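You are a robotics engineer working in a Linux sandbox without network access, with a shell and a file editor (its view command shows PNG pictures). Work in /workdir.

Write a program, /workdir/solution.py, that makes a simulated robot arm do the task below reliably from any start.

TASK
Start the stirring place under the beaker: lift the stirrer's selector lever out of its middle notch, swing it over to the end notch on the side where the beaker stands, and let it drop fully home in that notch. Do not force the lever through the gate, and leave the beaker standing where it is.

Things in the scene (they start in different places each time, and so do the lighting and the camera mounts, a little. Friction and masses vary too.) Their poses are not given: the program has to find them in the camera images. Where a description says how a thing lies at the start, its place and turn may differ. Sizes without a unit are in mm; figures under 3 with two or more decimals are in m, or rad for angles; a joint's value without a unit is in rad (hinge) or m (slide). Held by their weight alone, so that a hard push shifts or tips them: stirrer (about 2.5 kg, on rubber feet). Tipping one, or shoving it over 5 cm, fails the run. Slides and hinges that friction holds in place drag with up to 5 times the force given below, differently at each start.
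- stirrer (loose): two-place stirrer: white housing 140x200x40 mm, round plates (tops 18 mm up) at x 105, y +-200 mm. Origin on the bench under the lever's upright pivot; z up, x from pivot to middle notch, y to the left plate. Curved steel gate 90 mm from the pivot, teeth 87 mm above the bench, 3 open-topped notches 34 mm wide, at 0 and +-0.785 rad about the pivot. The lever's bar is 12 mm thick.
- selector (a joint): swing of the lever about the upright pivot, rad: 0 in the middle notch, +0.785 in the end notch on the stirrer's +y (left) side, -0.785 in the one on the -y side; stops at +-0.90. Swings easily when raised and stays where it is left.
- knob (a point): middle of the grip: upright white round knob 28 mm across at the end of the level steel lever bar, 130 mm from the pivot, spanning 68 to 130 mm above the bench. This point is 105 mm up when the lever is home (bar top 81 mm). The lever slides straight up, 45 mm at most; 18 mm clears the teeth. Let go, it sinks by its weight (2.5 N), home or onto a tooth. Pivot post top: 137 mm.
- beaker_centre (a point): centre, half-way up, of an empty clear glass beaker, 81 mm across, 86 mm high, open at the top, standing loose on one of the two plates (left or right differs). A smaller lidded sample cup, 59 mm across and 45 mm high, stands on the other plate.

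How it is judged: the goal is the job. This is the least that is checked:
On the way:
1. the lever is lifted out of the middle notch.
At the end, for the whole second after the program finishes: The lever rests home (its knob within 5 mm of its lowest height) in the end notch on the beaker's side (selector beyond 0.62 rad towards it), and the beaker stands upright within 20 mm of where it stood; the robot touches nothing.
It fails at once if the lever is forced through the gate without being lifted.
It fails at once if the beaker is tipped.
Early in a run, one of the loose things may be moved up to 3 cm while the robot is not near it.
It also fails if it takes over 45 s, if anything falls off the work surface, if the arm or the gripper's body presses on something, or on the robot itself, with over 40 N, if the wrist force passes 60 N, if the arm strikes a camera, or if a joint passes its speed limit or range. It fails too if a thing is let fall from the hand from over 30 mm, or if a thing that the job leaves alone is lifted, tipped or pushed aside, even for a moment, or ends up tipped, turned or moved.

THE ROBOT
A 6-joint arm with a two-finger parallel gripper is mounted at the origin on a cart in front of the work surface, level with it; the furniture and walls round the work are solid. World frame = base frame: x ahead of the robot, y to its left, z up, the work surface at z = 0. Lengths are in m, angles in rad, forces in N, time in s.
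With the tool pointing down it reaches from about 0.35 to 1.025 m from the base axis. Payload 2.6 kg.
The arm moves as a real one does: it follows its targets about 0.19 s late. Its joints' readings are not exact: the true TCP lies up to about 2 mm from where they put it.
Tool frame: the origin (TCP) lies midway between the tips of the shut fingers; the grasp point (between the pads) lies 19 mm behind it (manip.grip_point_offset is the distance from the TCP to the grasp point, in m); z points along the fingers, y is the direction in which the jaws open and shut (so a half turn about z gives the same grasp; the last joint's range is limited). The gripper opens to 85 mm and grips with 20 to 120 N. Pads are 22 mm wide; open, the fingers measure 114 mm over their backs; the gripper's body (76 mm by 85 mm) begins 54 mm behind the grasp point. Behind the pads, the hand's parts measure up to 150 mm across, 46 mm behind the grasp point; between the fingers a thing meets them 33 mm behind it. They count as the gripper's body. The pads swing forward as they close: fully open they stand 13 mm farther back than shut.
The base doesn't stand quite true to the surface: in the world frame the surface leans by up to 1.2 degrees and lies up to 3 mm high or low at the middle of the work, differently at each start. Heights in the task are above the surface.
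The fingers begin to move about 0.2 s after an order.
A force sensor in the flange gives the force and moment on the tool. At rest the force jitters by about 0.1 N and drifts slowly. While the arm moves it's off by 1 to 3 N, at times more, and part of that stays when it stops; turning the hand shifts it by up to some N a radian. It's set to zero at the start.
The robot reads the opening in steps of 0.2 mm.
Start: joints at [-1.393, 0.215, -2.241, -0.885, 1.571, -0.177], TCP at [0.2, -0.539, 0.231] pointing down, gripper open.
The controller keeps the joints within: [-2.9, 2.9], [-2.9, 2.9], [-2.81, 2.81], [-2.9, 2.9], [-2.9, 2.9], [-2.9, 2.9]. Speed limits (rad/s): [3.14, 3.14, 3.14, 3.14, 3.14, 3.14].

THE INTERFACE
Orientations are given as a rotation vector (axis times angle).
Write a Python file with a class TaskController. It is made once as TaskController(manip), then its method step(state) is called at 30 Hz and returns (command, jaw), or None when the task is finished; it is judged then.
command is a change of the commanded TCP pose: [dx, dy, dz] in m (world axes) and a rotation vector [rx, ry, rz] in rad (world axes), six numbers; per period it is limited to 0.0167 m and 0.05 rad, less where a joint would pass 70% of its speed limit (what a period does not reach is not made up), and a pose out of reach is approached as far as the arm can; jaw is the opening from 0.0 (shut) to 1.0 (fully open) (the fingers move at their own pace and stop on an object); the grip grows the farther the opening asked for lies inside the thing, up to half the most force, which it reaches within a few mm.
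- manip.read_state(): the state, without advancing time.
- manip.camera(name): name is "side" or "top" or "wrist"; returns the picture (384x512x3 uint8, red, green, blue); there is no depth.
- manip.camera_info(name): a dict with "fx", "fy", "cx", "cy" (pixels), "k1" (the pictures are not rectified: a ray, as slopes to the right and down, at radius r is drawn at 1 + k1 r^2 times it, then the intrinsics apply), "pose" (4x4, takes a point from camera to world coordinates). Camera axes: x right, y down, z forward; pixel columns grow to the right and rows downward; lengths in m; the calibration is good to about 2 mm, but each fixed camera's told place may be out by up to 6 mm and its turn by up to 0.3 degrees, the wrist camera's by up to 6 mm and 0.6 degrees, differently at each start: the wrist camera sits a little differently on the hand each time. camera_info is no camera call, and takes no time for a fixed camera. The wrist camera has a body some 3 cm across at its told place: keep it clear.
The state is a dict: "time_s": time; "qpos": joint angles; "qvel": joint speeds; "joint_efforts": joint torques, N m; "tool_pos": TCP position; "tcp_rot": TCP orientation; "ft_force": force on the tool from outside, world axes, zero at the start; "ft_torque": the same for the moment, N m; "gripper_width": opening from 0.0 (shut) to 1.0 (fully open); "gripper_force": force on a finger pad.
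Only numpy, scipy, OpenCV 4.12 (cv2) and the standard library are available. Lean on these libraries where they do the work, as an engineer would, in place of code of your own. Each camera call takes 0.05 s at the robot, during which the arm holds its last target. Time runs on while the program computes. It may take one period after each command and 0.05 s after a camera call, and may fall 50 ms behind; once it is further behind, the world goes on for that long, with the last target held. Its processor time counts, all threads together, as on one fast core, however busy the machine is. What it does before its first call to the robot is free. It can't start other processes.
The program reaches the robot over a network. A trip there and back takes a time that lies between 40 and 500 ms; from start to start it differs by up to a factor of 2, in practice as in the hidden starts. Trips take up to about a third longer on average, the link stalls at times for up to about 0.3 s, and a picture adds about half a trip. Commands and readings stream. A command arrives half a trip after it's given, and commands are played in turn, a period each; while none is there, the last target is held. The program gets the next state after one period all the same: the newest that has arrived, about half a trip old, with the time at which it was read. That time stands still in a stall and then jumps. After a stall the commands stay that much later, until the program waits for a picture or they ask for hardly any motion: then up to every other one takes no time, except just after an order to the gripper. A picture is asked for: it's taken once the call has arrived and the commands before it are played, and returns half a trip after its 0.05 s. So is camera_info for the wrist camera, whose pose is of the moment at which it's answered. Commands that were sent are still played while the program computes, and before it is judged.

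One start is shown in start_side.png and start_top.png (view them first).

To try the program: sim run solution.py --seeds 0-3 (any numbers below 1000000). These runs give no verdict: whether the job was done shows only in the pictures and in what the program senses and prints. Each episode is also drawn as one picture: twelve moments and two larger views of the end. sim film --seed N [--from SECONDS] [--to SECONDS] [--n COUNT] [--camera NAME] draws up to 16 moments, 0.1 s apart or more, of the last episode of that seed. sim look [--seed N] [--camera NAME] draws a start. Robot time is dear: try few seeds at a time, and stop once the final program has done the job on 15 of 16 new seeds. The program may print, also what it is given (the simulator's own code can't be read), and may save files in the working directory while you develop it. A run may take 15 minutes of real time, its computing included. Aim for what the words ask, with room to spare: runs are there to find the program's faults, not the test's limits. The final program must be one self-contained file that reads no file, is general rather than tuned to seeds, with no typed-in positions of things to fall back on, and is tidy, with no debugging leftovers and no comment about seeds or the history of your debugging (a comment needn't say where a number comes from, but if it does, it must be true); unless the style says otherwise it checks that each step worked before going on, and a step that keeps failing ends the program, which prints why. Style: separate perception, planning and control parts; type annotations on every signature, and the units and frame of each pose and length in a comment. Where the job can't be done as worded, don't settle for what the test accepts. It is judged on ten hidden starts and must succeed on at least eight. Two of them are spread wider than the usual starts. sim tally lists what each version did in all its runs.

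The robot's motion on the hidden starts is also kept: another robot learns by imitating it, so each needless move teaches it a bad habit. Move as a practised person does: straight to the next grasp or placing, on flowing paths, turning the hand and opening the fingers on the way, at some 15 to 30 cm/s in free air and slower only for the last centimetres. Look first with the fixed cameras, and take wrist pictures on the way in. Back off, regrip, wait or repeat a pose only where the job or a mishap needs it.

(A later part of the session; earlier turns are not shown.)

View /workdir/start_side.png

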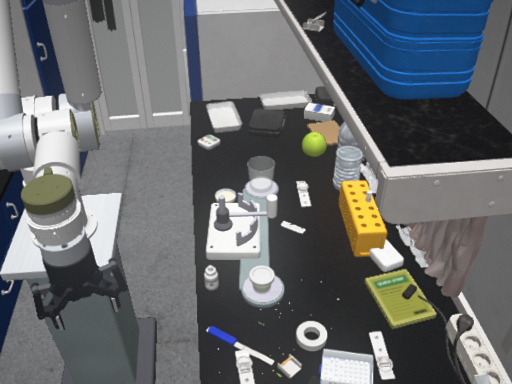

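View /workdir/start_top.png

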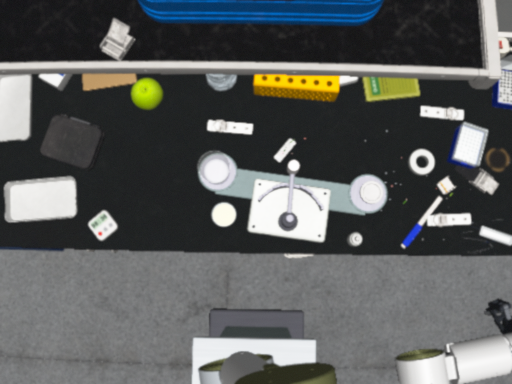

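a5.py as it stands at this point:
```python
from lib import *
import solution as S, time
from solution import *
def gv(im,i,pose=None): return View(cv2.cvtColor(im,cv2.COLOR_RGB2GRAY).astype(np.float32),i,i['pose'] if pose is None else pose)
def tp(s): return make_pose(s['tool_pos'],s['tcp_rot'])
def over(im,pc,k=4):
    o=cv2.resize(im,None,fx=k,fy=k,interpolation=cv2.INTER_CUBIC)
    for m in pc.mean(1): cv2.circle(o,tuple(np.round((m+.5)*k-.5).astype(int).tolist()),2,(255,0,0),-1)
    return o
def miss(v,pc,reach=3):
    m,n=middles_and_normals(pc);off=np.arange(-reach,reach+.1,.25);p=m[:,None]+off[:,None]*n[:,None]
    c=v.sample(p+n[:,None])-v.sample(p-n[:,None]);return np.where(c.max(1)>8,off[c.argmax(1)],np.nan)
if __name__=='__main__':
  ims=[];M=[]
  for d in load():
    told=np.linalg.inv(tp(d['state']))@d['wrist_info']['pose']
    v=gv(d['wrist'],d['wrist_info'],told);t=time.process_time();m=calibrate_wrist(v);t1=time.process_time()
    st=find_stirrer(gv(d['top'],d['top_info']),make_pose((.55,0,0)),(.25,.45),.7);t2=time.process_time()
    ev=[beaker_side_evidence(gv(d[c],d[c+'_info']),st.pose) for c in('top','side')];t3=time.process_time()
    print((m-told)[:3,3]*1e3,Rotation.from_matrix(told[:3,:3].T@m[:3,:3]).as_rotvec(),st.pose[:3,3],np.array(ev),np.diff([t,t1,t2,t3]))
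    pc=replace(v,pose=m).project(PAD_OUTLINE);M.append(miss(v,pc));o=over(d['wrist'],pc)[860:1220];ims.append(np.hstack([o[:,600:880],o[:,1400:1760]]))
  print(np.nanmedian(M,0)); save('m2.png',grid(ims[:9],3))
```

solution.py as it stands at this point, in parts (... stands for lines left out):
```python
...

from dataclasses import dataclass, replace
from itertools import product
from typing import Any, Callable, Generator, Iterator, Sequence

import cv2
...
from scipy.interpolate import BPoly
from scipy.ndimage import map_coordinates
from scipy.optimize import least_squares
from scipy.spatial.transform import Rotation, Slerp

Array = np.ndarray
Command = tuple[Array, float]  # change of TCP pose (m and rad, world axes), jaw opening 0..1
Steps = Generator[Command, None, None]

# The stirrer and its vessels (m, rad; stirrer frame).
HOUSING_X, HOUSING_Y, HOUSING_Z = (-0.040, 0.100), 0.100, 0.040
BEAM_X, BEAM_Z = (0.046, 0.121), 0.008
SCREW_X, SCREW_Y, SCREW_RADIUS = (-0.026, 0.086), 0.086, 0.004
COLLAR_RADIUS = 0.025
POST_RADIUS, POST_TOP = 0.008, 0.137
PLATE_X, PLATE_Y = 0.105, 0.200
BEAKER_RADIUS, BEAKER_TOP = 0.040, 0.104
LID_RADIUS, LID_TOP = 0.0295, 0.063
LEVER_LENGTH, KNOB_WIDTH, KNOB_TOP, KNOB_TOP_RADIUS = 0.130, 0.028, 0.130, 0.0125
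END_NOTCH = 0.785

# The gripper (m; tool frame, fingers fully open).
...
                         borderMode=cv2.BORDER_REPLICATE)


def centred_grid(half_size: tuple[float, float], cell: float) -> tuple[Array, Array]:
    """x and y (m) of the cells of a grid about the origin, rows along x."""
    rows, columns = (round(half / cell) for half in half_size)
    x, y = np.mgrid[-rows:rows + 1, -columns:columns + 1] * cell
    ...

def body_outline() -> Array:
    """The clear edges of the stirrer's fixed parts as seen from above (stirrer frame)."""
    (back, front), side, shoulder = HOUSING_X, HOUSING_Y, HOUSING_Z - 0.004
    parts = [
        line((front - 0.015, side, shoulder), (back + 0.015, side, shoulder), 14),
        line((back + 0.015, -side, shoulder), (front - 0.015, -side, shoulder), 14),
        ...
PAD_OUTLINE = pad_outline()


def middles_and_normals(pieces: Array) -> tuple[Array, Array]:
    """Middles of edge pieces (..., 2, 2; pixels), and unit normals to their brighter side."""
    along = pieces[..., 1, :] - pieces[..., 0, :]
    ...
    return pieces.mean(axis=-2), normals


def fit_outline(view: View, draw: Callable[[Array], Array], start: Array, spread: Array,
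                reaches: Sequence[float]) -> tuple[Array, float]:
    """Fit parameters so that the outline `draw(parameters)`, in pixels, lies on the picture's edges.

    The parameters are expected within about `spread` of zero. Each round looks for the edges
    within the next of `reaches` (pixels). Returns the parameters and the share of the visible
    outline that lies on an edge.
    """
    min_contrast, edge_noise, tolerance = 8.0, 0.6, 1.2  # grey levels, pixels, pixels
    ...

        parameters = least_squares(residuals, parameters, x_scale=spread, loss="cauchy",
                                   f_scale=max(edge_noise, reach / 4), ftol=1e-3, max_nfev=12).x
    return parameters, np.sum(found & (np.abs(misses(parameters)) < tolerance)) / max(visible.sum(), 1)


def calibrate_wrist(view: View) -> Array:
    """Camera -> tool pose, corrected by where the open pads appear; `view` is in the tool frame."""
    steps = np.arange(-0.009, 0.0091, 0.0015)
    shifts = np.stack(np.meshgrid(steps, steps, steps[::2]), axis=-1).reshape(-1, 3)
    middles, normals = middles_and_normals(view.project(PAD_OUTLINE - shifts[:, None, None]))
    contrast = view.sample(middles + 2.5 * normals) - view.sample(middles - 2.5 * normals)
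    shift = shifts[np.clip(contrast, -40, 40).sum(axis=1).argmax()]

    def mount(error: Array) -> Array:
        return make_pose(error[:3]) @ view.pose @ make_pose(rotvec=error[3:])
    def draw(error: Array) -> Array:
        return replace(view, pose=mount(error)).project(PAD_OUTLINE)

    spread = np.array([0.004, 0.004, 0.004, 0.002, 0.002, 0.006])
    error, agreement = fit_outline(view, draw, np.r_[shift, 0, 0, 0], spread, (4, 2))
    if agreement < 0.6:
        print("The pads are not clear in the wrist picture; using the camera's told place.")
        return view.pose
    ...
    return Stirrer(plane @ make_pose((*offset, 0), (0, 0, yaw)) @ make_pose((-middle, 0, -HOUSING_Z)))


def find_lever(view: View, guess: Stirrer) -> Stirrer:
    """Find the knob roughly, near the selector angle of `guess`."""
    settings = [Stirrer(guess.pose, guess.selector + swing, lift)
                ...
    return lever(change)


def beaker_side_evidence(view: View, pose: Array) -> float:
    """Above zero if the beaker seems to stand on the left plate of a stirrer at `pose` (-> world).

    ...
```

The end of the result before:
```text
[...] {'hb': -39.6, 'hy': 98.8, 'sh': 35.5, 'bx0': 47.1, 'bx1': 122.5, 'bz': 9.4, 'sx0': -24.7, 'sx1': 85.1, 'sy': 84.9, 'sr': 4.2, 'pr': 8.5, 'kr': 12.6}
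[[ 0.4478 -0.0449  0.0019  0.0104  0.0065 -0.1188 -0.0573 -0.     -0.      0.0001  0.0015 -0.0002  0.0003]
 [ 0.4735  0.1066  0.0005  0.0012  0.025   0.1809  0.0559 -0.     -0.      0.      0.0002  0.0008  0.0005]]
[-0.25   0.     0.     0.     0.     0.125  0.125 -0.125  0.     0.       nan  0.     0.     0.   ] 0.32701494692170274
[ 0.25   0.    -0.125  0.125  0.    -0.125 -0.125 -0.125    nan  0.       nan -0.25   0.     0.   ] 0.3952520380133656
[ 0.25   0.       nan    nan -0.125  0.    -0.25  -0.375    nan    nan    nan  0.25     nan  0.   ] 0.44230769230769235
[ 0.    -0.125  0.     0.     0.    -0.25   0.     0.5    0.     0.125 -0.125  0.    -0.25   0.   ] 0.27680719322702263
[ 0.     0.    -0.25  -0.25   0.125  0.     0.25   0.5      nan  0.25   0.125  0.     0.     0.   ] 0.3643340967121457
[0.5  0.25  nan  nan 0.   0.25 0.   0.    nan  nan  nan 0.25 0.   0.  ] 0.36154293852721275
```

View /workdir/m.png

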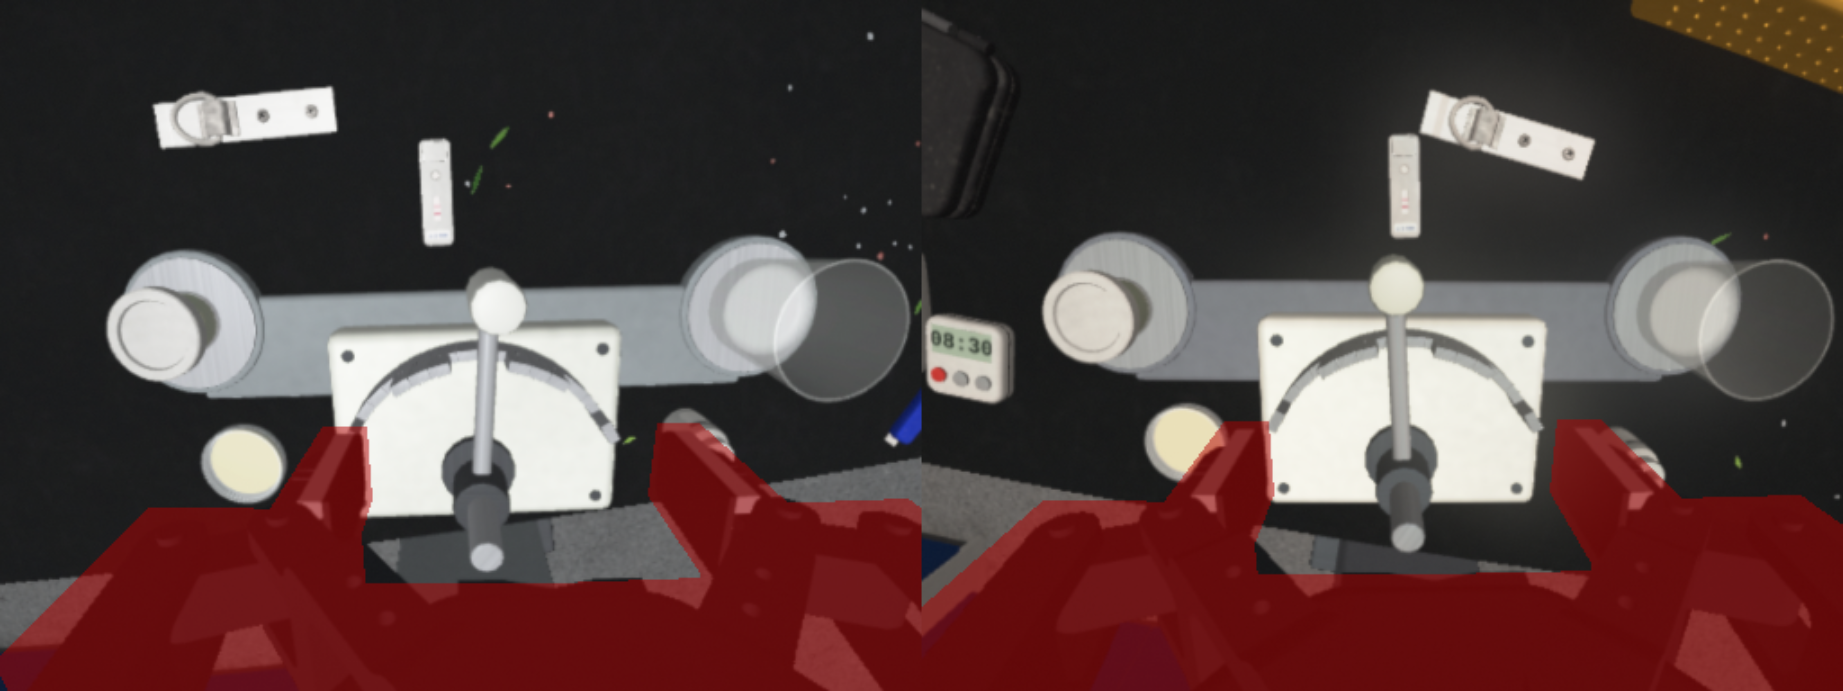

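```bash
cd /workdir; python3 - <<'E'
s=open('solution.py').read()
def rep(a,b):
    global s
    assert a in s,a
    s=s.replace(a,b)
rep("""BEAM_X, BEAM_Z = (0.046, 0.121), 0.008
SCREW_X, SCREW_Y, SCREW_RADIUS = (-0.026, 0.086), 0.086, 0.004""","""BEAM_X, BEAM_Z = (0.047, 0.1225), 0.0095
SCREW_X, SCREW_Y, SCREW_RADIUS = (-0.025, 0.085), 0.085, 0.0042""")
rep("POST_RADIUS, POST_TOP = 0.008,","POST_RADIUS, POST_TOP = 0.0085,")
rep("""    (back, front), side, shoulder = HOUSING_X, HOUSING_Y, HOUSING_Z - 0.004
""","""    # The housing's edges are rounded, so its silhouette lies a little inside and below them.
    back, front = HOUSING_X[0] + 0.0004, HOUSING_X[1]
    side, shoulder = HOUSING_Y - 0.0012, HOUSING_Z - 0.0045
""")
rep("END_NOTCH = 0.785","END_NOTCH, NOTCH_PLAY, TOOTH_LIFT = 0.785, 0.12, 0.018")
rep("from scipy.spatial.transform","from scipy.signal.windows import tukey\nfrom scipy.spatial.transform")
rep("Callable, Generator, Iterator, Sequence","Callable, Iterator, Sequence")
rep("Steps = Generator[Command, None, None]\n","State = dict[str, Any]\n\nPERIOD = 1 / 30  # s\n")
a=s.index("def find_lever");b=s.index("def beaker_side_evidence")
s=s[:a]+'''def find_lever(view: View, guess: Stirrer, lifts: Sequence[float]) -> Stirrer:
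    """Find the knob roughly, near the selector angle of `guess` and at one of `lifts` (m)."""
    settings = [Stirrer(guess.pose, guess.selector + swing, lift)
                for swing in np.arange(-0.3, 0.31, 0.015) for lift in lifts]
    outlines = np.stack([transform(setting.lever_pose, KNOB_OUTLINE) for setting in settings])
    return settings[edge_support(view, view.project(outlines)).argmax()]


def measure_stirrer(view: View, guess: Stirrer, lever_home: bool) -> Stirrer:
    """Measure the stirrer and its lever in a wrist picture, from a guess good to about 8 mm.

    If `lever_home`, the lever's height is taken as known.
    """
    def changed(change: Array) -> Stirrer:
        return Stirrer(guess.pose @ make_pose(change[:3], change[3:6]), *change[6:])

    def draw_body(change: Array) -> Array:
        return view.project(transform(changed(change).pose, BODY_OUTLINE))

    def draw_all(change: Array) -> Array:
        stirrer = changed(change)
        return view.project(np.concatenate([transform(stirrer.pose, BODY_OUTLINE),
                                            transform(stirrer.lever_pose, KNOB_OUTLINE)]))

    spread = np.array([0.01, 0.01, 0.003, 0.008, 0.008, 0.05, 1.0, 1e-4 if lever_home else 0.02])
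    change, _ = fit_outline(view, draw_body, np.zeros(6), spread[:6], (9, 4))
    lifts = [0.0] if lever_home else np.linspace(0, TOOTH_LIFT, 4)
    rough = find_lever(view, replace(guess, pose=changed(change).pose), lifts)
    change, on_edge = fit_outline(view, draw_all, np.r_[change, rough.selector, rough.lift], spread, (3, 2))
    body, knob = (np.nanmean(part) for part in np.split(on_edge, [len(BODY_OUTLINE)]))
    if not (body > 0.6 and knob > 0.4):
        raise StepFailed(f"only {body:.0%} of the stirrer's outline and {knob:.0%} of the knob's were seen")
    return changed(change)


'''+s[b:]
rep("tuple[Array, float]:\n    \"\"\"Fit","tuple[Array, Array]:\n    \"\"\"Fit")
rep("Returns the parameters and the share of the visible\n    outline that lies on an edge.","Returns the parameters, and for each piece\n    whether it lies on an edge (1), does not (0) or is hidden (NaN).")
rep("return parameters, np.sum(found & (np.abs(misses(parameters)) < tolerance)) / max(visible.sum(), 1)","return parameters, np.where(visible, found & (np.abs(misses(parameters)) < tolerance), np.nan)")
rep("""    error, agreement = fit_outline(view, draw, np.r_[shift, 0, 0, 0], spread, (4, 2))
    if agreement < 0.6:""","""    error, on_edge = fit_outline(view, draw, np.r_[shift, 0, 0, 0], spread, (4, 2))
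    if not np.nanmean(on_edge) > 0.7:""")
rep("""    middles, normals = middles_and_normals(view.project(PAD_OUTLINE - shifts[:, None, None]))
    contrast = view.sample(middles + 2.5 * normals) - view.sample(middles - 2.5 * normals)
    shift = shifts[np.clip(contrast, -40, 40).sum(axis=1).argmax()]
""","""    shift = shifts[edge_support(view, view.project(PAD_OUTLINE - shifts[:, None, None])).argmax()]
""")
rep("def fit_outline(",'''def edge_support(view: View, outlines: Array) -> Array:
    """How well each of some outlines (..., n, 2, 2; pixels) lies on the picture's edges."""
    middles, normals = middles_and_normals(outlines)
    contrast = view.sample(middles + 2 * normals) - view.sample(middles - 2 * normals)
    return np.clip(contrast, -40, 40).sum(axis=-1)


def fit_outline(''')
rep("np.array([0.004, 0.004, 0.004, 0.002, 0.002, 0.006])","np.array([0.003, 0.003, 0.003, 0.004, 0.004, 0.004])")
rep("steps = np.arange(-0.009, 0.0091, 0.0015)","steps = np.linspace(-0.0075, 0.0075, 11)")
s+='''

class Cameras:
    """Takes the pictures and keeps the wrist camera's calibration."""

    def __init__(self, manip: Any) -> None:
        """Calibrate the wrist camera; the arm must be at rest with the fingers open."""
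        self.manip = manip
        view = self.view("wrist")
        view = replace(view, pose=np.linalg.inv(tool_pose(manip.read_state())) @ view.pose)
        view = replace(view, pose=calibrate_wrist(view))
        self.on_hand = replace(view, hidden=hand_mask(view))  # wrist view in the tool frame

    def grey(self, name: str) -> Array:
        """A new grey picture from a camera."""
        return cv2.cvtColor(self.manip.camera(name), cv2.COLOR_RGB2GRAY).astype(np.float32)

    def view(self, name: str) -> View:
        """A new view (world frame) with the camera's told pose."""
        grey, info = self.grey(name), self.manip.camera_info(name)
        return View(grey, info, np.asarray(info["pose"]))

    def wrist_view(self) -> View:
        """A new wrist view (world frame) with the calibrated pose."""
        grey = self.grey("wrist")
        return replace(self.on_hand, grey=grey, pose=tool_pose(self.manip.read_state()) @ self.on_hand.pose)


# ------------------------------------------------------------------------------ planning
# A path is a list of TCP poses (tool -> world), one for each control period.

LOOK_RADIUS, LOOK_HEIGHT = 0.090, 0.210  # m, TCP in the stirrer frame for a view of all of it
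GRASP_HEIGHT = 0.111  # m, grasp point in the lever frame
CARRY_LIFT, RELEASE_LIFT = 0.028, 0.002  # m above home
TRAVEL_SPEED = 0.29  # m/s


def hand_over_lever(stirrer: Stirrer, radius: float, height: float) -> Array:
    """Tool -> world, TCP at `radius` and `height` (m, lever frame), jaws across the bar.

    The fingers point down, and the wrist camera is on the outside, looking in at the pivot.
    """
    return stirrer.lever_pose @ make_pose((radius, 0, height), (np.pi, 0, 0))


def ease(duration: float, ramps: float = 1.0) -> Array:
    """Progress 0..1 per period over `duration` (s), speeding up or slowing down for the share `ramps`."""
    speed = tukey(round(duration / PERIOD) + 2, ramps)[1:-1]
    return np.minimum(np.cumsum(speed) / speed.sum(), 1.0)


def plan_reach(start: Array, goal: Array, drop: float) -> list[Array]:
    """A smooth path between TCP poses that comes in from about `drop` (m) above the goal."""
    first, last = start[:3, 3], goal[:3, 3]
    above = last - drop * goal[:3, 2]
    controls = np.array([first, first + 0.4 * (above - first), above, last])
    curve = BPoly(controls[:, None], [0, 1])
    along = np.linspace(0, 1, 200)
    lengths = np.r_[0, np.cumsum(np.linalg.norm(np.diff(curve(along), axis=0), axis=1))]
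    ramp_time = 0.6  # s
    duration = max(lengths[-1] / TRAVEL_SPEED + ramp_time, 1.0)
    progress = ease(duration, min(2 * ramp_time / duration, 1.0))
    positions = curve(np.interp(progress * lengths[-1], lengths, along))
    turns = Slerp([0, 1], Rotation.from_matrix([start[:3, :3], goal[:3, :3]]))(progress)
    return [make_pose(position, turn) for position, turn in zip(positions, turns.as_rotvec())]


def plan_shift(stirrer: Stirrer, notch: float, height: float) -> list[Array]:
    """Lift, swing to the angle `notch` (rad) and lower in one flow; TCP at `height` (m, lever frame).

    The swing starts and ends only while the bar is above the teeth.
    """
    rise, swing, fall = ease(0.5), ease(1.1), ease(0.6)
    overlap = 4  # periods

    def padded(progress: Array, first: int) -> Array:
        total = len(rise) + len(swing) + len(fall) - 2 * overlap
        return np.pad(progress, (first, total - first - len(progress)), constant_values=(0, 1))

    selectors = stirrer.selector + (notch - stirrer.selector) * padded(swing, len(rise) - overlap)
    lifts = (stirrer.lift + (CARRY_LIFT - stirrer.lift) * padded(rise, 0)
             + (RELEASE_LIFT - CARRY_LIFT) * padded(fall, len(rise) + len(swing) - 2 * overlap))
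    return [hand_over_lever(Stirrer(stirrer.pose, selector, lift), LEVER_LENGTH, height)
            for selector, lift in zip(selectors, lifts)]


def plan_withdrawal(start: Array, stirrer: Stirrer) -> list[Array]:
    """Straight back along the fingers from a TCP pose, up to the looking height."""
    height = (np.linalg.inv(stirrer.pose) @ start)[2, 3]
    return [start @ make_pose((0, 0, (height - LOOK_HEIGHT) * done)) for done in ease(0.9)]


# ------------------------------------------------------------------------------- control

OPEN, READY, GRIP = JAW_SPAN, 0.056, KNOB_WIDTH - 0.003  # m, openings asked for
FORCE_LIMIT = 18.0  # N, change of the wrist force that stops a move near the stirrer
ATTEMPTS = 3


def tool_pose(state: State) -> Array:
    """Tool -> world as read from the joints."""
    return make_pose(state["tool_pos"], state["tcp_rot"])


class Arm:
    """Turns paths and finger orders into commands, and watches the sensors meanwhile."""

    def __init__(self, state: State) -> None:
        self.state = state
        self.target = tool_pose(state)  # tool -> world, as last commanded
        self.opening = OPEN  # m, as last commanded

    @property
    def width(self) -> float:
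        """The measured opening (m)."""
        return self.state["gripper_width"] * JAW_SPAN

    def holds_knob(self) -> bool:
        """Whether the pads press on something as wide as the knob."""
        return abs(self.width - KNOB_WIDTH) < 0.003 and self.state["gripper_force"] > 5.0

    def command(self, pose: Array) -> Command:
        """The command that takes the target to `pose` (tool -> world)."""
        turn = Rotation.from_matrix(pose[:3, :3] @ self.target[:3, :3].T).as_rotvec()
        change = np.r_[pose[:3, 3] - self.target[:3, 3], turn]
        self.target = pose
        return change, self.opening / JAW_SPAN

    def follow(self, path: list[Array], guarded: bool = False, holding: bool = False) -> Iterator[Command]:
        """Follow a path; stop on a hard push if `guarded`, and on losing the knob if `holding`."""
        force_before = np.array(self.state["ft_force"])
        for pose in path:
            push = np.linalg.norm(self.state["ft_force"] - force_before)
            if guarded and push > FORCE_LIMIT:
                raise StepFailed(f"the hand met {push:.0f} N of resistance")
            if holding and abs(self.width - KNOB_WIDTH) > 0.004:
                raise StepFailed("the knob slipped out of the fingers")
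            yield self.command(pose)

    def move_fingers(self, opening: float, done: Callable[[], bool], failure: str) -> Iterator[Command]:
        """Ask for an opening (m) and keep still until `done()`."""
        self.opening = opening
        deadline = self.state["time_s"] + 2.5
        while not done():
            if self.state["time_s"] > deadline:
                raise StepFailed(failure)
            yield self.command(self.target)


class TaskController:
    """Look, take the knob, shift it to the beaker's side, let go, and check the result."""

    def __init__(self, manip: Any) -> None:
        cv2.setNumThreads(1)
        self.manip = manip
        self.tcp_height = GRASP_HEIGHT - manip.grip_point_offset  # m, lever frame
        self.arm = Arm(manip.read_state())
        self.commands = self.run()

    def step(self, state: State) -> Command | None:
        """The next command, or None when the job is done or given up."""
        self.arm.state = state
        try:
            return next(self.commands, None)
        except StepFailed as failure:
            print(f"Giving up: {failure}.")
            return None

    def run(self) -> Iterator[Command]:
        """The whole job."""
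        cameras = Cameras(self.manip)
        stirrer = find_stirrer(cameras.view("top"), WORK_AREA, WORK_REACH, WORK_TURN)
        evidence = beaker_side_evidence(cameras.view("side"), stirrer.pose)

        look = hand_over_lever(stirrer, LOOK_RADIUS, LOOK_HEIGHT)
        yield from self.arm.follow(plan_reach(self.arm.target, look, 0.07) + [look] * 2)
        view = cameras.wrist_view()
        stirrer = measure_stirrer(view, find_stirrer(view, stirrer.pose, (0.05, 0.05), 0.25), True)
        evidence += beaker_side_evidence(view, stirrer.pose)
        notch = np.copysign(END_NOTCH, evidence)
        print(evidence, stirrer)
        self.arm.target = tool_pose(self.manip.read_state())

        grasp = hand_over_lever(stirrer, LEVER_LENGTH, self.tcp_height)
        self.arm.opening = READY
        yield from self.arm.follow(plan_reach(self.arm.target, grasp, 0.07), guarded=True)
        yield from self.arm.move_fingers(GRIP, self.arm.holds_knob, "the fingers did not find the knob")
        yield from self.arm.follow(plan_shift(stirrer, notch, self.tcp_height), guarded=True, holding=True)
        yield from self.arm.move_fingers(OPEN, lambda: self.arm.width > KNOB_WIDTH + 0.004, "the fingers did not open")
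        yield from self.arm.follow(plan_withdrawal(self.arm.target, stirrer))
        yield from self.arm.follow([self.arm.target] * 3)
        view = cameras.wrist_view()
        cameras.view("side")
        print(measure_stirrer(view, replace(stirrer, selector=notch), False))

WORK_AREA, WORK_REACH, WORK_TURN = make_pose((0.6, 0, 0)), (0.3, 0.45), 0.7
'''
open('solution.py','w').write(s)
E
cat > logtail.py <<'E'


import pickle as _pk, time as _tm
class _M:
    def __init__(s,m): s.m=m; s.pics=[]; s.infos={}; s.grip_point_offset=m.grip_point_offset
    def read_state(s): return s.m.read_state()
    def camera(s,c):
        im=s.m.camera(c); s.pics.append((c,im,s.m.read_state())); return im
    def camera_info(s,c):
        s.infos[c]=s.m.camera_info(c); return s.infos[c]
_T=TaskController
class TaskController(_T):
    def __init__(s,m):
        s._m=_M(m); s._log=[]; super().__init__(s._m)
    def step(s,st):
        c=super().step(st)
        s._log.append((st,s.arm.target.copy(),s.arm.opening))
        if c is None:
            s._m.camera('side'); s._m.camera('top')
            _pk.dump((s._log,s._m.pics,s._m.infos),open(f'/workdir/d3/p{_tm.time_ns()}.pkl','wb'))
        return c
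E
mkdir -p d3; cat solution.py logtail.py > dev.py; sim run dev.py --seeds 0,6
cat > a10.py <<'E'
from a5 import *
import sys
for f in sorted(glob.glob('d3/*'))[-int(sys.argv[1]):]:
    log,pics,infos=pickle.load(open(f,'rb'))
    print([(c,round(s['time_s'],2)) for c,_,s in pics])
    k0=[i for i,l in enumerate(log) if l[2]<.08][0];f0=log[k0][0]['ft_force']
    for s,T,o in log[k0-4::2]:
        print(f"{s['time_s']:.2f}",T[:3,3],np.round(s['tool_pos'],4),np.round(tp(s)[:3,:3].T@(s['ft_force']-f0),1),f"{o*1e3:.0f} {s['gripper_width']*85:.1f} {s['gripper_force']:.1f}")
E
python3 a10.py 2
```

```text
seed 0: ran (10.55 s, 0.12 s of it while the program computed)
  peaks (forces smoothed over 0.04 s; joint_speed as a share of its limit): {'wrist_N': 12.75, 'joint_speed': 0.29}
  printed:
    -0.9636010304093361 Stirrer(pose=array([[ 0.99372794,  0.11165008,  0.00624868,  0.44873412],
           [-0.11159145,  0.99371291, -0.00905538, -0.0450029 ],
           [-0.00722043,  0.00830129,  0.99993948, -0.00154248],
           [ 0.        ,  0.        ,  0.        ,  1.        ]]), selector=np.float64(-0.058922864044008344), lift=np.float64(5.189099531675893e-06))
    Stirrer(pose=array([[ 0.99176866,  0.10832487,  0.068269  ,  0.4446108 ],
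           [-0.11271297,  0.99155915,  0.06407995, -0.04997389],
           [-0.0607513 , -0.07124729,  0.9956069 , -0.00165997],
           [ 0.        ,  0.        ,  0.        ,  1.        ]]), selector=np.float64(-0.8047390853541889), lift=np.float64(0.004340872249249902))
seed 6: ran (11.64 s, 0.17 s of it while the program computed)
  peaks (forces smoothed over 0.04 s; joint_speed as a share of its limit): {'wrist_N': 10.17, 'joint_speed': 0.33}
  printed:
    0.9596010223031044 Stirrer(pose=array([[ 9.98804108e-01,  4.35368321e-02,  2.22463126e-02,
             4.66125802e-01],
           [-4.34549280e-02,  9.99046760e-01, -4.15216933e-03,
             8.14588194e-03],
           [-2.24058788e-02,  3.18049187e-03,  9.99743898e-01,
            -3.90118583e-04],
           [ 0.00000000e+00,  0.00000000e+00,  0.00000000e+00,
             1.00000000e+00]]), selector=np.float64(-0.007188865852242698), lift=np.float64(1.1988980843944592e-05))
    Stirrer(pose=array([[ 0.99860875,  0.04614961,  0.02551021,  0.46535063],
           [-0.04648092,  0.99884034,  0.01255021,  0.00631711],
           [-0.02490144, -0.01371849,  0.99959578,  0.00658347],
           [ 0.        ,  0.        ,  0.        ,  1.        ]]), selector=np.float64(0.7771389556542179), lift=np.float64(0.005142209199400995))
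seed 0 drawn, picture: /workdir/pics/film_18_0.png
seed 6 drawn, picture: /workdir/pics/film_18_6.png
2 run
[('wrist', 0.14), ('top', 0.41), ('side', 0.62), ('wrist', 3.54), ('wrist', 8.63), ('side', 8.8), ('side', 9.03), ('top', 9.22)]
3.23 [ 0.5413 -0.057   0.2101] [ 0.5267 -0.0778  0.239 ] [ 0.7  0.  -1.5] 85 85.1 0.0
3.29 [ 0.5413 -0.057   0.21  ] [ 0.5321 -0.0698  0.2325] [ 0.8 -1.1 -0.5] 85 85.1 0.0
3.36 [ 0.5397 -0.061   0.2159] [ 0.5353 -0.0646  0.2261] [0. 0. 0.] 56 85.1 0.0
3.61 [ 0.5402 -0.0611  0.2152] [ 0.5408 -0.0611  0.2153] [-0.2 -0.5 -0.1] 56 85.1 0.0
3.67 [ 0.5418 -0.0614  0.2128] [ 0.5414 -0.0613  0.215 ] [-0.2 -0.3 -0.6] 56 85.1 0.0
3.75 [ 0.5448 -0.062   0.2083] [ 0.5418 -0.0613  0.2147] [-0.2 -0.4 -0.4] 56 85.1 0.0
3.80 [ 0.5494 -0.0629  0.2011] [ 0.5419 -0.0613  0.2144] [-0.1 -0.2 -0.8] 56 85.1 0.0
3.88 [ 0.5551 -0.064   0.1912] [ 0.5427 -0.0614  0.2138] [-0.1 -0.4 -1.1] 56 79.5 0.0
3.95 [ 0.5612 -0.0652  0.1786] [ 0.5444 -0.0617  0.2119] [-0.7 -0.7 -1.1] 56 69.4 0.0
4.02 [ 0.5668 -0.0663  0.164 ] [ 0.5471 -0.0622  0.2083] [-1.  -1.2 -1.9] 56 59.9 0.0
4.08 [ 0.5713 -0.0671  0.1484] [ 0.551  -0.0631  0.2025] [ 0.1  0.4 -1.7] 56 56.0 0.0
4.14 [ 0.5743 -0.0676  0.133 ] [ 0.5552 -0.064   0.1952] [-0.1  1.  -1. ] 56 56.0 0.0
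4.21 [ 0.5761 -0.0679  0.1191] [ 0.5607 -0.0652  0.1848] [ 1.  -0.2 -2.1] 56 56.0 0.0
4.28 [ 0.577  -0.068   0.1076] [ 0.5661 -0.0665  0.172 ] [ 0.6 -0.2 -2.3] 56 56.0 0.0
4.34 [ 0.5773 -0.068   0.0991] [ 0.5707 -0.0676  0.1575] [-0.2  0.3 -0.3] 56 56.0 0.0
4.41 [ 0.5774 -0.068   0.0936] [ 0.5742 -0.0685  0.1423] [-0.8 -1.4 -1.1] 56 56.0 0.0
4.47 [ 0.5774 -0.0679  0.0908] [ 0.5765 -0.0689  0.1276] [ 0.7 -1.5  0.4] 56 56.0 0.0
4.53 [ 0.5774 -0.0679  0.0898] [ 0.5777 -0.0691  0.116 ] [ 0.7 -1.5  0.3] 56 56.0 0.0
4.61 [ 0.5774 -0.0679  0.0898] [ 0.5784 -0.0691  0.1037] [ 0.3 -0.8 -0.4] 25 56.0 0.0
4.67 [ 0.5774 -0.0679  0.0898] [ 0.5787 -0.069   0.0958] [ 0.2  0.3 -0.1] 25 56.0 0.0
4.74 [ 0.5774 -0.0679  0.0898] [ 0.5789 -0.0688  0.0909] [ 0.2  0.1 -0.4] 25 56.0 0.0
4.82 [ 0.5774 -0.0679  0.0898] [ 0.5795 -0.0686  0.0888] [ 0.1 -0.4 -0.4] 25 56.0 0.0
4.87 [ 0.5774 -0.0679  0.0898] [ 0.5799 -0.0686  0.0885] [ 0.  -0.2 -0.9] 25 56.0 0.0
4.94 [ 0.5774 -0.0679  0.0898] [ 0.5803 -0.0685  0.0885] [ 0.1 -0.6 -0.9] 25 52.5 0.0
5.01 [ 0.5774 -0.0679  0.0898] [ 0.5806 -0.0684  0.0886] [ 0.  -0.3 -0.6] 25 42.8 0.0
5.08 [ 0.5774 -0.0679  0.0898] [ 0.5806 -0.0684  0.0886] [-0.  -0.3 -0.6] 25 32.9 0.0
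5.15 [ 0.5774 -0.0679  0.0899] [ 0.5808 -0.0685  0.0888] [-2.1  0.5 -2.6] 25 26.6 58.7
5.21 [ 0.5774 -0.0679  0.0915] [ 0.5808 -0.0685  0.0887] [-2.   0.6 -4.3] 25 26.6 58.7
5.28 [ 0.5775 -0.068   0.0957] [ 0.5808 -0.0685  0.0887] [-2.1  0.7 -5.1] 25 26.6 58.8
5.35 [ 0.5775 -0.068   0.102 ] [ 0.5808 -0.0685  0.0886] [-2.2  0.1 -6. ] 25 26.6 58.9
5.41 [ 0.5775 -0.0681  0.1089] [ 0.5808 -0.0685  0.0886] [-2.3  0.4 -5.5] 25 26.6 58.9
5.47 [ 0.5776 -0.0681  0.1143] [ 0.5808 -0.0685  0.0887] [-1.9  0.6 -5.4] 25 26.6 58.9
5.55 [ 0.5775 -0.0684  0.1171] [ 0.5803 -0.0684  0.09  ] [9.8 0.8 3.3] 25 26.6 59.1
5.61 [ 0.5774 -0.0695  0.1177] [ 0.5803 -0.0683  0.0944] [9.2 0.9 2.9] 25 26.6 59.2
5.67 [ 0.5768 -0.0721  0.1177] [ 0.5803 -0.0682  0.0995] [10.3  1.2  2.3] 25 26.6 59.2
5.74 [ 0.5759 -0.0766  0.1177] [ 0.5804 -0.0683  0.1059] [9.2 2.  1.6] 25 26.6 59.2
5.82 [ 0.5742 -0.0829  0.1176] [ 0.5805 -0.0684  0.1103] [8.1 1.6 2.2] 25 26.6 59.2
5.88 [ 0.5715 -0.0909  0.1176] [ 0.5804 -0.0685  0.1125] [9.  3.2 1.9] 25 26.6 59.3
5.95 [ 0.5677 -0.1001  0.1175] [ 0.5801 -0.0699  0.1136] [9.9 3.6 2.1] 25 26.6 59.3
6.01 [ 0.5628 -0.1098  0.1175] [ 0.5796 -0.0729  0.114 ] [8.  3.3 2. ] 25 26.6 59.3
6.08 [ 0.557  -0.1192  0.1174] [ 0.5786 -0.0779  0.1142] [4.3 3.4 2.1] 25 26.6 59.4
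6.14 [ 0.5507 -0.1277  0.1174] [ 0.5768 -0.0847  0.1141] [1.2 4.3 1.4] 25 26.6 59.4
6.21 [ 0.5446 -0.1347  0.1174] [ 0.5739 -0.0928  0.114 ] [5.  5.4 1.2] 25 26.6 59.4
6.28 [ 0.5393 -0.14    0.1173] [ 0.5699 -0.1019  0.1139] [7.7 4.9 2.2] 25 26.6 59.4
6.34 [ 0.5352 -0.1438  0.1173] [ 0.5651 -0.1113  0.1139] [9.2 4.8 1.8] 25 26.6 59.4
6.40 [ 0.5325 -0.1461  0.1173] [ 0.5603 -0.119   0.1141] [10.   3.9  3.2] 25 26.6 59.4
6.48 [ 0.5311 -0.1473  0.1172] [ 0.5531 -0.1289  0.1141] [10.6  4.7  2.4] 25 26.6 59.5
6.55 [ 0.5306 -0.1476  0.1163] [ 0.5476 -0.1351  0.114 ] [9.8 4.8 2.2] 25 26.6 59.6
6.61 [ 0.5306 -0.1476  0.1138] [ 0.5435 -0.1392  0.1139] [9.6 3.1 2. ] 25 26.6 59.5
6.67 [ 0.5306 -0.1476  0.1096] [ 0.5399 -0.1426  0.1138] [9.8 2.6 1.4] 25 26.6 59.5
6.74 [ 0.5305 -0.1475  0.1043] [ 0.5374 -0.1448  0.1137] [9.1 2.9 1.4] 25 26.6 59.6
6.82 [ 0.5305 -0.1475  0.099 ] [ 0.5359 -0.1462  0.1134] [8.3 2.9 2.7] 25 26.6 59.5
6.87 [ 0.5305 -0.1475  0.0948] [ 0.5356 -0.1466  0.1136] [5.1 3.5 1.5] 25 26.6 59.4
6.94 [ 0.5305 -0.1474  0.0923] [ 0.5355 -0.1468  0.1116] [4.3 4.  0.5] 25 26.6 59.5
7.01 [ 0.5304 -0.1474  0.0914] [ 0.5352 -0.147   0.1073] [4.9 4.5 0.9] 25 26.6 59.5
7.08 [ 0.5304 -0.1474  0.0913] [ 0.5351 -0.147   0.1027] [5.2 4.1 0.8] 85 26.6 59.5
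7.14 [ 0.5304 -0.1474  0.0913] [ 0.5349 -0.1471  0.0981] [5.6 3.8 0.7] 85 26.6 59.5
7.21 [ 0.5304 -0.1474  0.0913] [ 0.5348 -0.147   0.0947] [6.  3.7 1.7] 85 26.6 59.5
7.27 [ 0.5304 -0.1474  0.0913] [ 0.5348 -0.1471  0.0928] [5.9 3.7 2.1] 85 26.6 59.5
7.34 [ 0.5304 -0.1474  0.0913] [ 0.5348 -0.1471  0.0915] [6.6 3.9 1.8] 85 26.6 59.5
7.41 [ 0.5304 -0.1474  0.0913] [ 0.5356 -0.1459  0.0912] [-1.5 -8.3 -1.2] 85 30.2 0.0
7.47 [ 0.5305 -0.1474  0.0918] [ 0.5358 -0.1451  0.0914] [-0.2 -4.9 -0.8] 85 38.5 0.0
7.55 [ 0.5305 -0.1475  0.0943] [ 0.5352 -0.146   0.0909] [ 0.9 -4.3 -0.9] 85 51.0 0.0
7.62 [ 0.5305 -0.1475  0.0998] [ 0.5347 -0.1454  0.0904] [ 0.1 -4.7 -0.7] 85 60.7 0.0
7.67 [ 0.5306 -0.1476  0.109 ] [ 0.5342 -0.1459  0.09  ] [ 0.4 -4.1 -0.6] 85 68.9 0.0
7.74 [ 0.5306 -0.1477  0.1217] [ 0.534  -0.1462  0.0901] [ 0.2 -4.6 -0.8] 85 78.0 0.0
7.80 [ 0.5307 -0.1478  0.1369] [ 0.5337 -0.1465  0.0901] [ 0.6 -5.2 -0.8] 85 84.5 0.0
7.88 [ 0.5308 -0.148   0.1533] [ 0.5321 -0.1463  0.0923] [-0.  -4.7  0.3] 85 85.1 0.0
7.93 [ 0.5309 -0.1481  0.1693] [ 0.5316 -0.1463  0.0982] [-0.7 -5.1 -0.3] 85 85.1 0.0
8.01 [ 0.531  -0.1483  0.1834] [ 0.5304 -0.1459  0.1088] [ 0.8 -3.6  0.3] 85 85.1 0.0
8.07 [ 0.5311 -0.1484  0.1944] [ 0.5293 -0.1453  0.1205] [-0.9 -4.8  0.9] 85 85.1 0.0
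8.14 [ 0.5311 -0.1484  0.2017] [ 0.5298 -0.1457  0.1354] [ 0.2 -2.9 -0.3] 85 85.1 0.0
8.21 [ 0.5312 -0.1485  0.2056] [ 0.5307 -0.1461  0.1511] [-1.4 -3.5 -1.4] 85 85.1 0.0
8.27 [ 0.5312 -0.1485  0.2069] [ 0.5312 -0.1464  0.1642] [ 0.7 -4.6 -0.7] 85 85.1 0.0
8.34 [ 0.5312 -0.1485  0.207 ] [ 0.5317 -0.1466  0.1788] [ 0.7 -3.4 -2.5] 85 85.1 0.0
8.40 [ 0.5312 -0.1485  0.207 ] [ 0.5318 -0.1467  0.1876] [ 0.6 -3.9 -2.2] 85 85.1 0.0
[('wrist', 0.17), ('top', 0.53), ('side', 0.77), ('wrist', 4.13), ('wrist', 9.43), ('side', 9.68), ('side', 10.04), ('top', 10.28)]
3.54 [0.5539 0.001  0.2101] [ 0.5066 -0.0715  0.2539] [0.8 1.4 1.7] 85 85.1 0.0
3.63 [0.5539 0.001  0.21  ] [ 0.5206 -0.0505  0.25  ] [-0.   0.6 -1. ] 85 85.1 0.0
3.70 [ 0.5539 -0.0032  0.2152] [ 0.5298 -0.0365  0.246 ] [0. 0. 0.] 56 85.1 0.0
4.28 [ 0.5545 -0.0032  0.2144] [ 0.5543 -0.0033  0.2149] [ 0.7  0.3 -0.2] 56 85.1 0.0
4.34 [ 0.5564 -0.003   0.2122] [ 0.5545 -0.0033  0.2146] [ 0.6  0.3 -0.1] 56 85.1 0.0
4.41 [ 0.5599 -0.0027  0.2078] [ 0.5546 -0.0033  0.2144] [0.5 0.5 0.1] 56 85.1 0.0
4.47 [ 0.5651 -0.0022  0.2009] [ 0.5547 -0.0033  0.2142] [0.5 0.6 0. ] 56 85.1 0.0
4.53 [ 0.5718 -0.0016  0.1912] [ 0.555  -0.0033  0.214 ] [ 0.2  1.  -0.4] 56 85.1 0.0
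4.61 [ 0.579  -0.0009  0.1789] [ 0.5564 -0.003   0.2129] [-0.   0.7 -0.7] 56 76.1 0.0
4.67 [ 0.5857 -0.0003  0.1644] [ 0.5584 -0.0028  0.2104] [ 0.2  0.6 -1. ] 56 67.2 0.0
4.74 [0.5911 0.0003 0.1487] [ 0.5616 -0.0024  0.2067] [ 0.   0.2 -1. ] 56 57.7 0.0
4.81 [0.5947 0.0006 0.1331] [ 0.5664 -0.0021  0.2007] [ 0.9  0.2 -0.9] 56 56.0 0.0
4.88 [0.5968 0.0009 0.1189] [ 0.5723 -0.0016  0.1921] [ 1.1  0.3 -0.4] 56 56.0 0.0
4.93 [0.5977 0.001  0.1072] [ 0.5781 -0.0012  0.1826] [ 1.2 -0.  -1.4] 56 56.0 0.0
5.00 [0.598  0.0011 0.0985] [ 0.5843 -0.0007  0.1694] [ 1.6  0.  -0.7] 56 56.0 0.0
5.06 [0.598  0.0012 0.0929] [ 0.5891 -0.0003  0.1566] [ 1.2  0.2 -1.4] 56 56.0 0.0
5.13 [0.598  0.0012 0.09  ] [0.5935 0.0002 0.1393] [2.4 0.8 1.2] 56 56.0 0.0
5.20 [0.598  0.0012 0.0891] [0.5959 0.0006 0.1247] [0.3 0.6 0.9] 56 56.0 0.0
5.25 [0.598  0.0012 0.089 ] [0.597  0.0008 0.1149] [0.2 0.4 1.3] 25 56.0 0.0
5.33 [0.598  0.0012 0.089 ] [0.5977 0.001  0.1016] [0.5 0.1 1.6] 25 56.0 0.0
5.40 [0.598  0.0012 0.089 ] [0.598  0.0011 0.0943] [1.3 0.8 0.7] 25 56.0 0.0
5.46 [0.598  0.0012 0.089 ] [0.598  0.0012 0.0905] [0.8 0.6 0.1] 25 56.0 0.0
5.54 [0.598  0.0012 0.089 ] [0.5986 0.0013 0.0885] [ 0.6  0.6 -0.7] 25 56.0 0.0
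5.61 [0.598  0.0012 0.089 ] [0.5991 0.0012 0.0884] [ 0.4  0.6 -0.5] 25 56.0 0.0
5.67 [0.598  0.0012 0.089 ] [0.5994 0.0012 0.0885] [ 0.9  0.3 -0.4] 25 49.0 0.0
5.74 [0.598  0.0012 0.089 ] [0.5995 0.0012 0.0885] [ 0.6  0.5 -0.4] 25 39.1 0.0
5.80 [0.598  0.0012 0.089 ] [0.5995 0.0013 0.0885] [ 0.5  0.7 -0.1] 25 30.3 0.0
5.86 [0.598  0.0012 0.0896] [0.5996 0.0011 0.0886] [-0.9  0.9 -2. ] 25 26.6 58.8
5.93 [0.5981 0.0012 0.0925] [0.5996 0.0011 0.0886] [-0.8  0.8 -3.9] 25 26.6 58.8
6.00 [0.5982 0.0011 0.0979] [0.5997 0.0011 0.0886] [-1.1  1.1 -4.4] 25 26.6 58.8
6.08 [0.5983 0.0011 0.1047] [0.5997 0.0011 0.0885] [-1.5  0.7 -5.4] 25 26.6 59.0
6.13 [0.5985 0.0011 0.1111] [0.5997 0.0012 0.0885] [-1.4  0.8 -5.2] 25 26.6 59.0
6.21 [0.5986 0.0011 0.1152] [0.5997 0.0011 0.0885] [-1.3  0.8 -5.2] 25 26.6 59.0
6.26 [0.5986 0.0018 0.1168] [0.5994 0.0011 0.0888] [ 4.4  0.4 -0.5] 25 26.6 58.8
6.34 [0.5987 0.0038 0.117 ] [0.5992 0.0011 0.0932] [9.4 0.3 3.6] 25 26.6 59.1
6.41 [0.5988 0.0076 0.117 ] [0.5994 0.0012 0.099 ] [7.6 0.6 3.5] 25 26.6 59.2
6.47 [0.5986 0.0137 0.117 ] [0.5995 0.0011 0.1039] [6.6 1.5 3.6] 25 26.6 59.2
6.54 [0.598  0.0219 0.1171] [0.5996 0.0011 0.1089] [4.8 2.1 2.8] 25 26.6 59.2
6.60 [0.5965 0.0319 0.1171] [0.5997 0.0016 0.1112] [5.7 3.2 3.1] 25 26.6 59.2
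6.67 [0.5939 0.0431 0.1172] [0.5998 0.0037 0.1126] [6.2 2.3 3. ] 25 26.6 59.2
6.74 [0.59   0.0545 0.1174] [0.5998 0.0071 0.1132] [7.4 1.4 3.1] 25 26.6 59.2
6.80 [0.5853 0.0654 0.1175] [0.5997 0.0118 0.1134] [7.5 1.8 1.8] 25 26.6 59.2
6.88 [0.58   0.0749 0.1177] [0.5993 0.0199 0.1137] [4.4 2.5 2.6] 25 26.6 59.2
6.93 [0.575  0.0826 0.1178] [0.5986 0.0277 0.1138] [-0.7  0.8  1.3] 25 26.6 59.2
6.99 [0.5707 0.0883 0.1179] [0.5969 0.0364 0.1138] [-0.7  1.1  1.4] 25 26.6 59.3
7.08 [0.5676 0.0922 0.118 ] [0.5929 0.0501 0.1139] [2.7 0.1 1.9] 25 26.6 59.3
7.14 [0.5657 0.0943 0.1181] [0.5888 0.0606 0.1141] [4.3 1.1 2.3] 25 26.6 59.3
7.21 [0.5648 0.0953 0.1177] [0.5841 0.0702 0.1143] [4.  1.6 3.6] 25 26.6 59.3
7.26 [0.5646 0.0955 0.1161] [0.5805 0.0765 0.1144] [3.  0.9 3.7] 25 26.6 59.3
7.33 [0.5645 0.0955 0.1127] [0.5756 0.084  0.1146] [2.5 0.5 1.7] 25 26.6 59.3
7.40 [0.5644 0.0955 0.1078] [0.5721 0.0888 0.1147] [2.4 0.7 1.7] 25 26.6 59.4
7.46 [0.5643 0.0955 0.1024] [0.5698 0.0916 0.1147] [0.5 0.9 2.3] 25 26.6 59.4
7.54 [0.5642 0.0955 0.0975] [0.568  0.094  0.1144] [0.5 0.7 2.8] 25 26.6 59.4
7.59 [0.5641 0.0955 0.0941] [0.5673 0.0947 0.1144] [-0.6 -0.   3. ] 25 26.6 59.3
7.67 [0.5641 0.0956 0.0925] [0.5672 0.0951 0.1138] [-3.2 -1.2  0.6] 25 26.6 59.4
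7.73 [0.5641 0.0956 0.0921] [0.5668 0.0954 0.1101] [-1.3 -1.   1.1] 25 26.6 59.4
7.81 [0.5641 0.0956 0.0921] [0.5665 0.0956 0.1044] [ 0.2 -1.6  1.5] 85 26.6 59.4
7.88 [0.5641 0.0956 0.0921] [0.5661 0.0959 0.0993] [ 2.  -1.3  1.4] 85 26.6 59.4
7.93 [0.5641 0.0956 0.0921] [0.5659 0.096  0.0959] [ 3.  -0.7  1.8] 85 26.6 59.5
7.98 [0.5641 0.0956 0.0921] [0.5658 0.096  0.0939] [ 3.2 -0.8  2.3] 85 26.6 59.5
8.07 [0.5641 0.0956 0.0921] [0.5658 0.0961 0.092 ] [ 2.7 -0.8  2.1] 85 26.6 59.5
8.14 [0.5641 0.0956 0.0921] [0.5656 0.0956 0.0914] [-2.8  2.  -0.2] 85 29.0 0.0
8.20 [0.5641 0.0956 0.0926] [0.5657 0.095  0.0913] [-2.3  2.1 -0.3] 85 37.4 0.0
8.28 [0.5641 0.0955 0.0951] [0.5655 0.0956 0.0912] [-1.7  1.2 -0. ] 85 48.4 0.0
8.33 [0.5643 0.0955 0.1006] [0.5655 0.0951 0.0911] [-2.3  1.8 -0.3] 85 57.0 0.0
8.41 [0.5645 0.0955 0.1098] [0.5653 0.0954 0.091 ] [-1.8  1.1  0. ] 85 67.7 0.0
8.47 [0.5647 0.0954 0.1224] [0.5653 0.0952 0.091 ] [-2.   1.5 -0.2] 85 76.9 0.0
8.53 [0.5651 0.0954 0.1377] [0.5652 0.0953 0.091 ] [-2.1  1.5 -0.3] 85 83.9 0.0
8.61 [0.5655 0.0953 0.1541] [0.5642 0.0952 0.0915] [-2.1  1.6  1.2] 85 85.1 0.0
8.68 [0.5658 0.0952 0.1701] [0.5629 0.0952 0.0954] [-1.8  2.2  1.5] 85 85.1 0.0
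8.72 [0.5661 0.0952 0.1842] [0.5626 0.0953 0.1003] [-2.2  1.7 -0.4] 85 85.1 0.0
8.81 [0.5664 0.0951 0.1951] [0.5612 0.0953 0.1139] [-2.6  1.7  1.5] 85 85.1 0.0
8.86 [0.5665 0.0951 0.2025] [0.5614 0.0954 0.1237] [-2.5  1.4  0.6] 85 85.1 0.0
8.93 [0.5666 0.0951 0.2064] [0.5626 0.0953 0.141 ] [-2.6  1.   0.9] 85 85.1 0.0
9.01 [0.5666 0.0951 0.2077] [0.5637 0.0954 0.1584] [-1.   1.4 -1.4] 85 85.1 0.0
9.07 [0.5666 0.0951 0.2078] [0.5644 0.0954 0.171 ] [-1.8  2.2 -0.8] 85 85.1 0.0
9.12 [0.5666 0.0951 0.2078] [0.5649 0.0954 0.1818] [-1.6  1.  -1. ] 85 85.1 0.0
```

View /workdir/pics/film_18_0.png

View /workdir/pics/film_18_6.png

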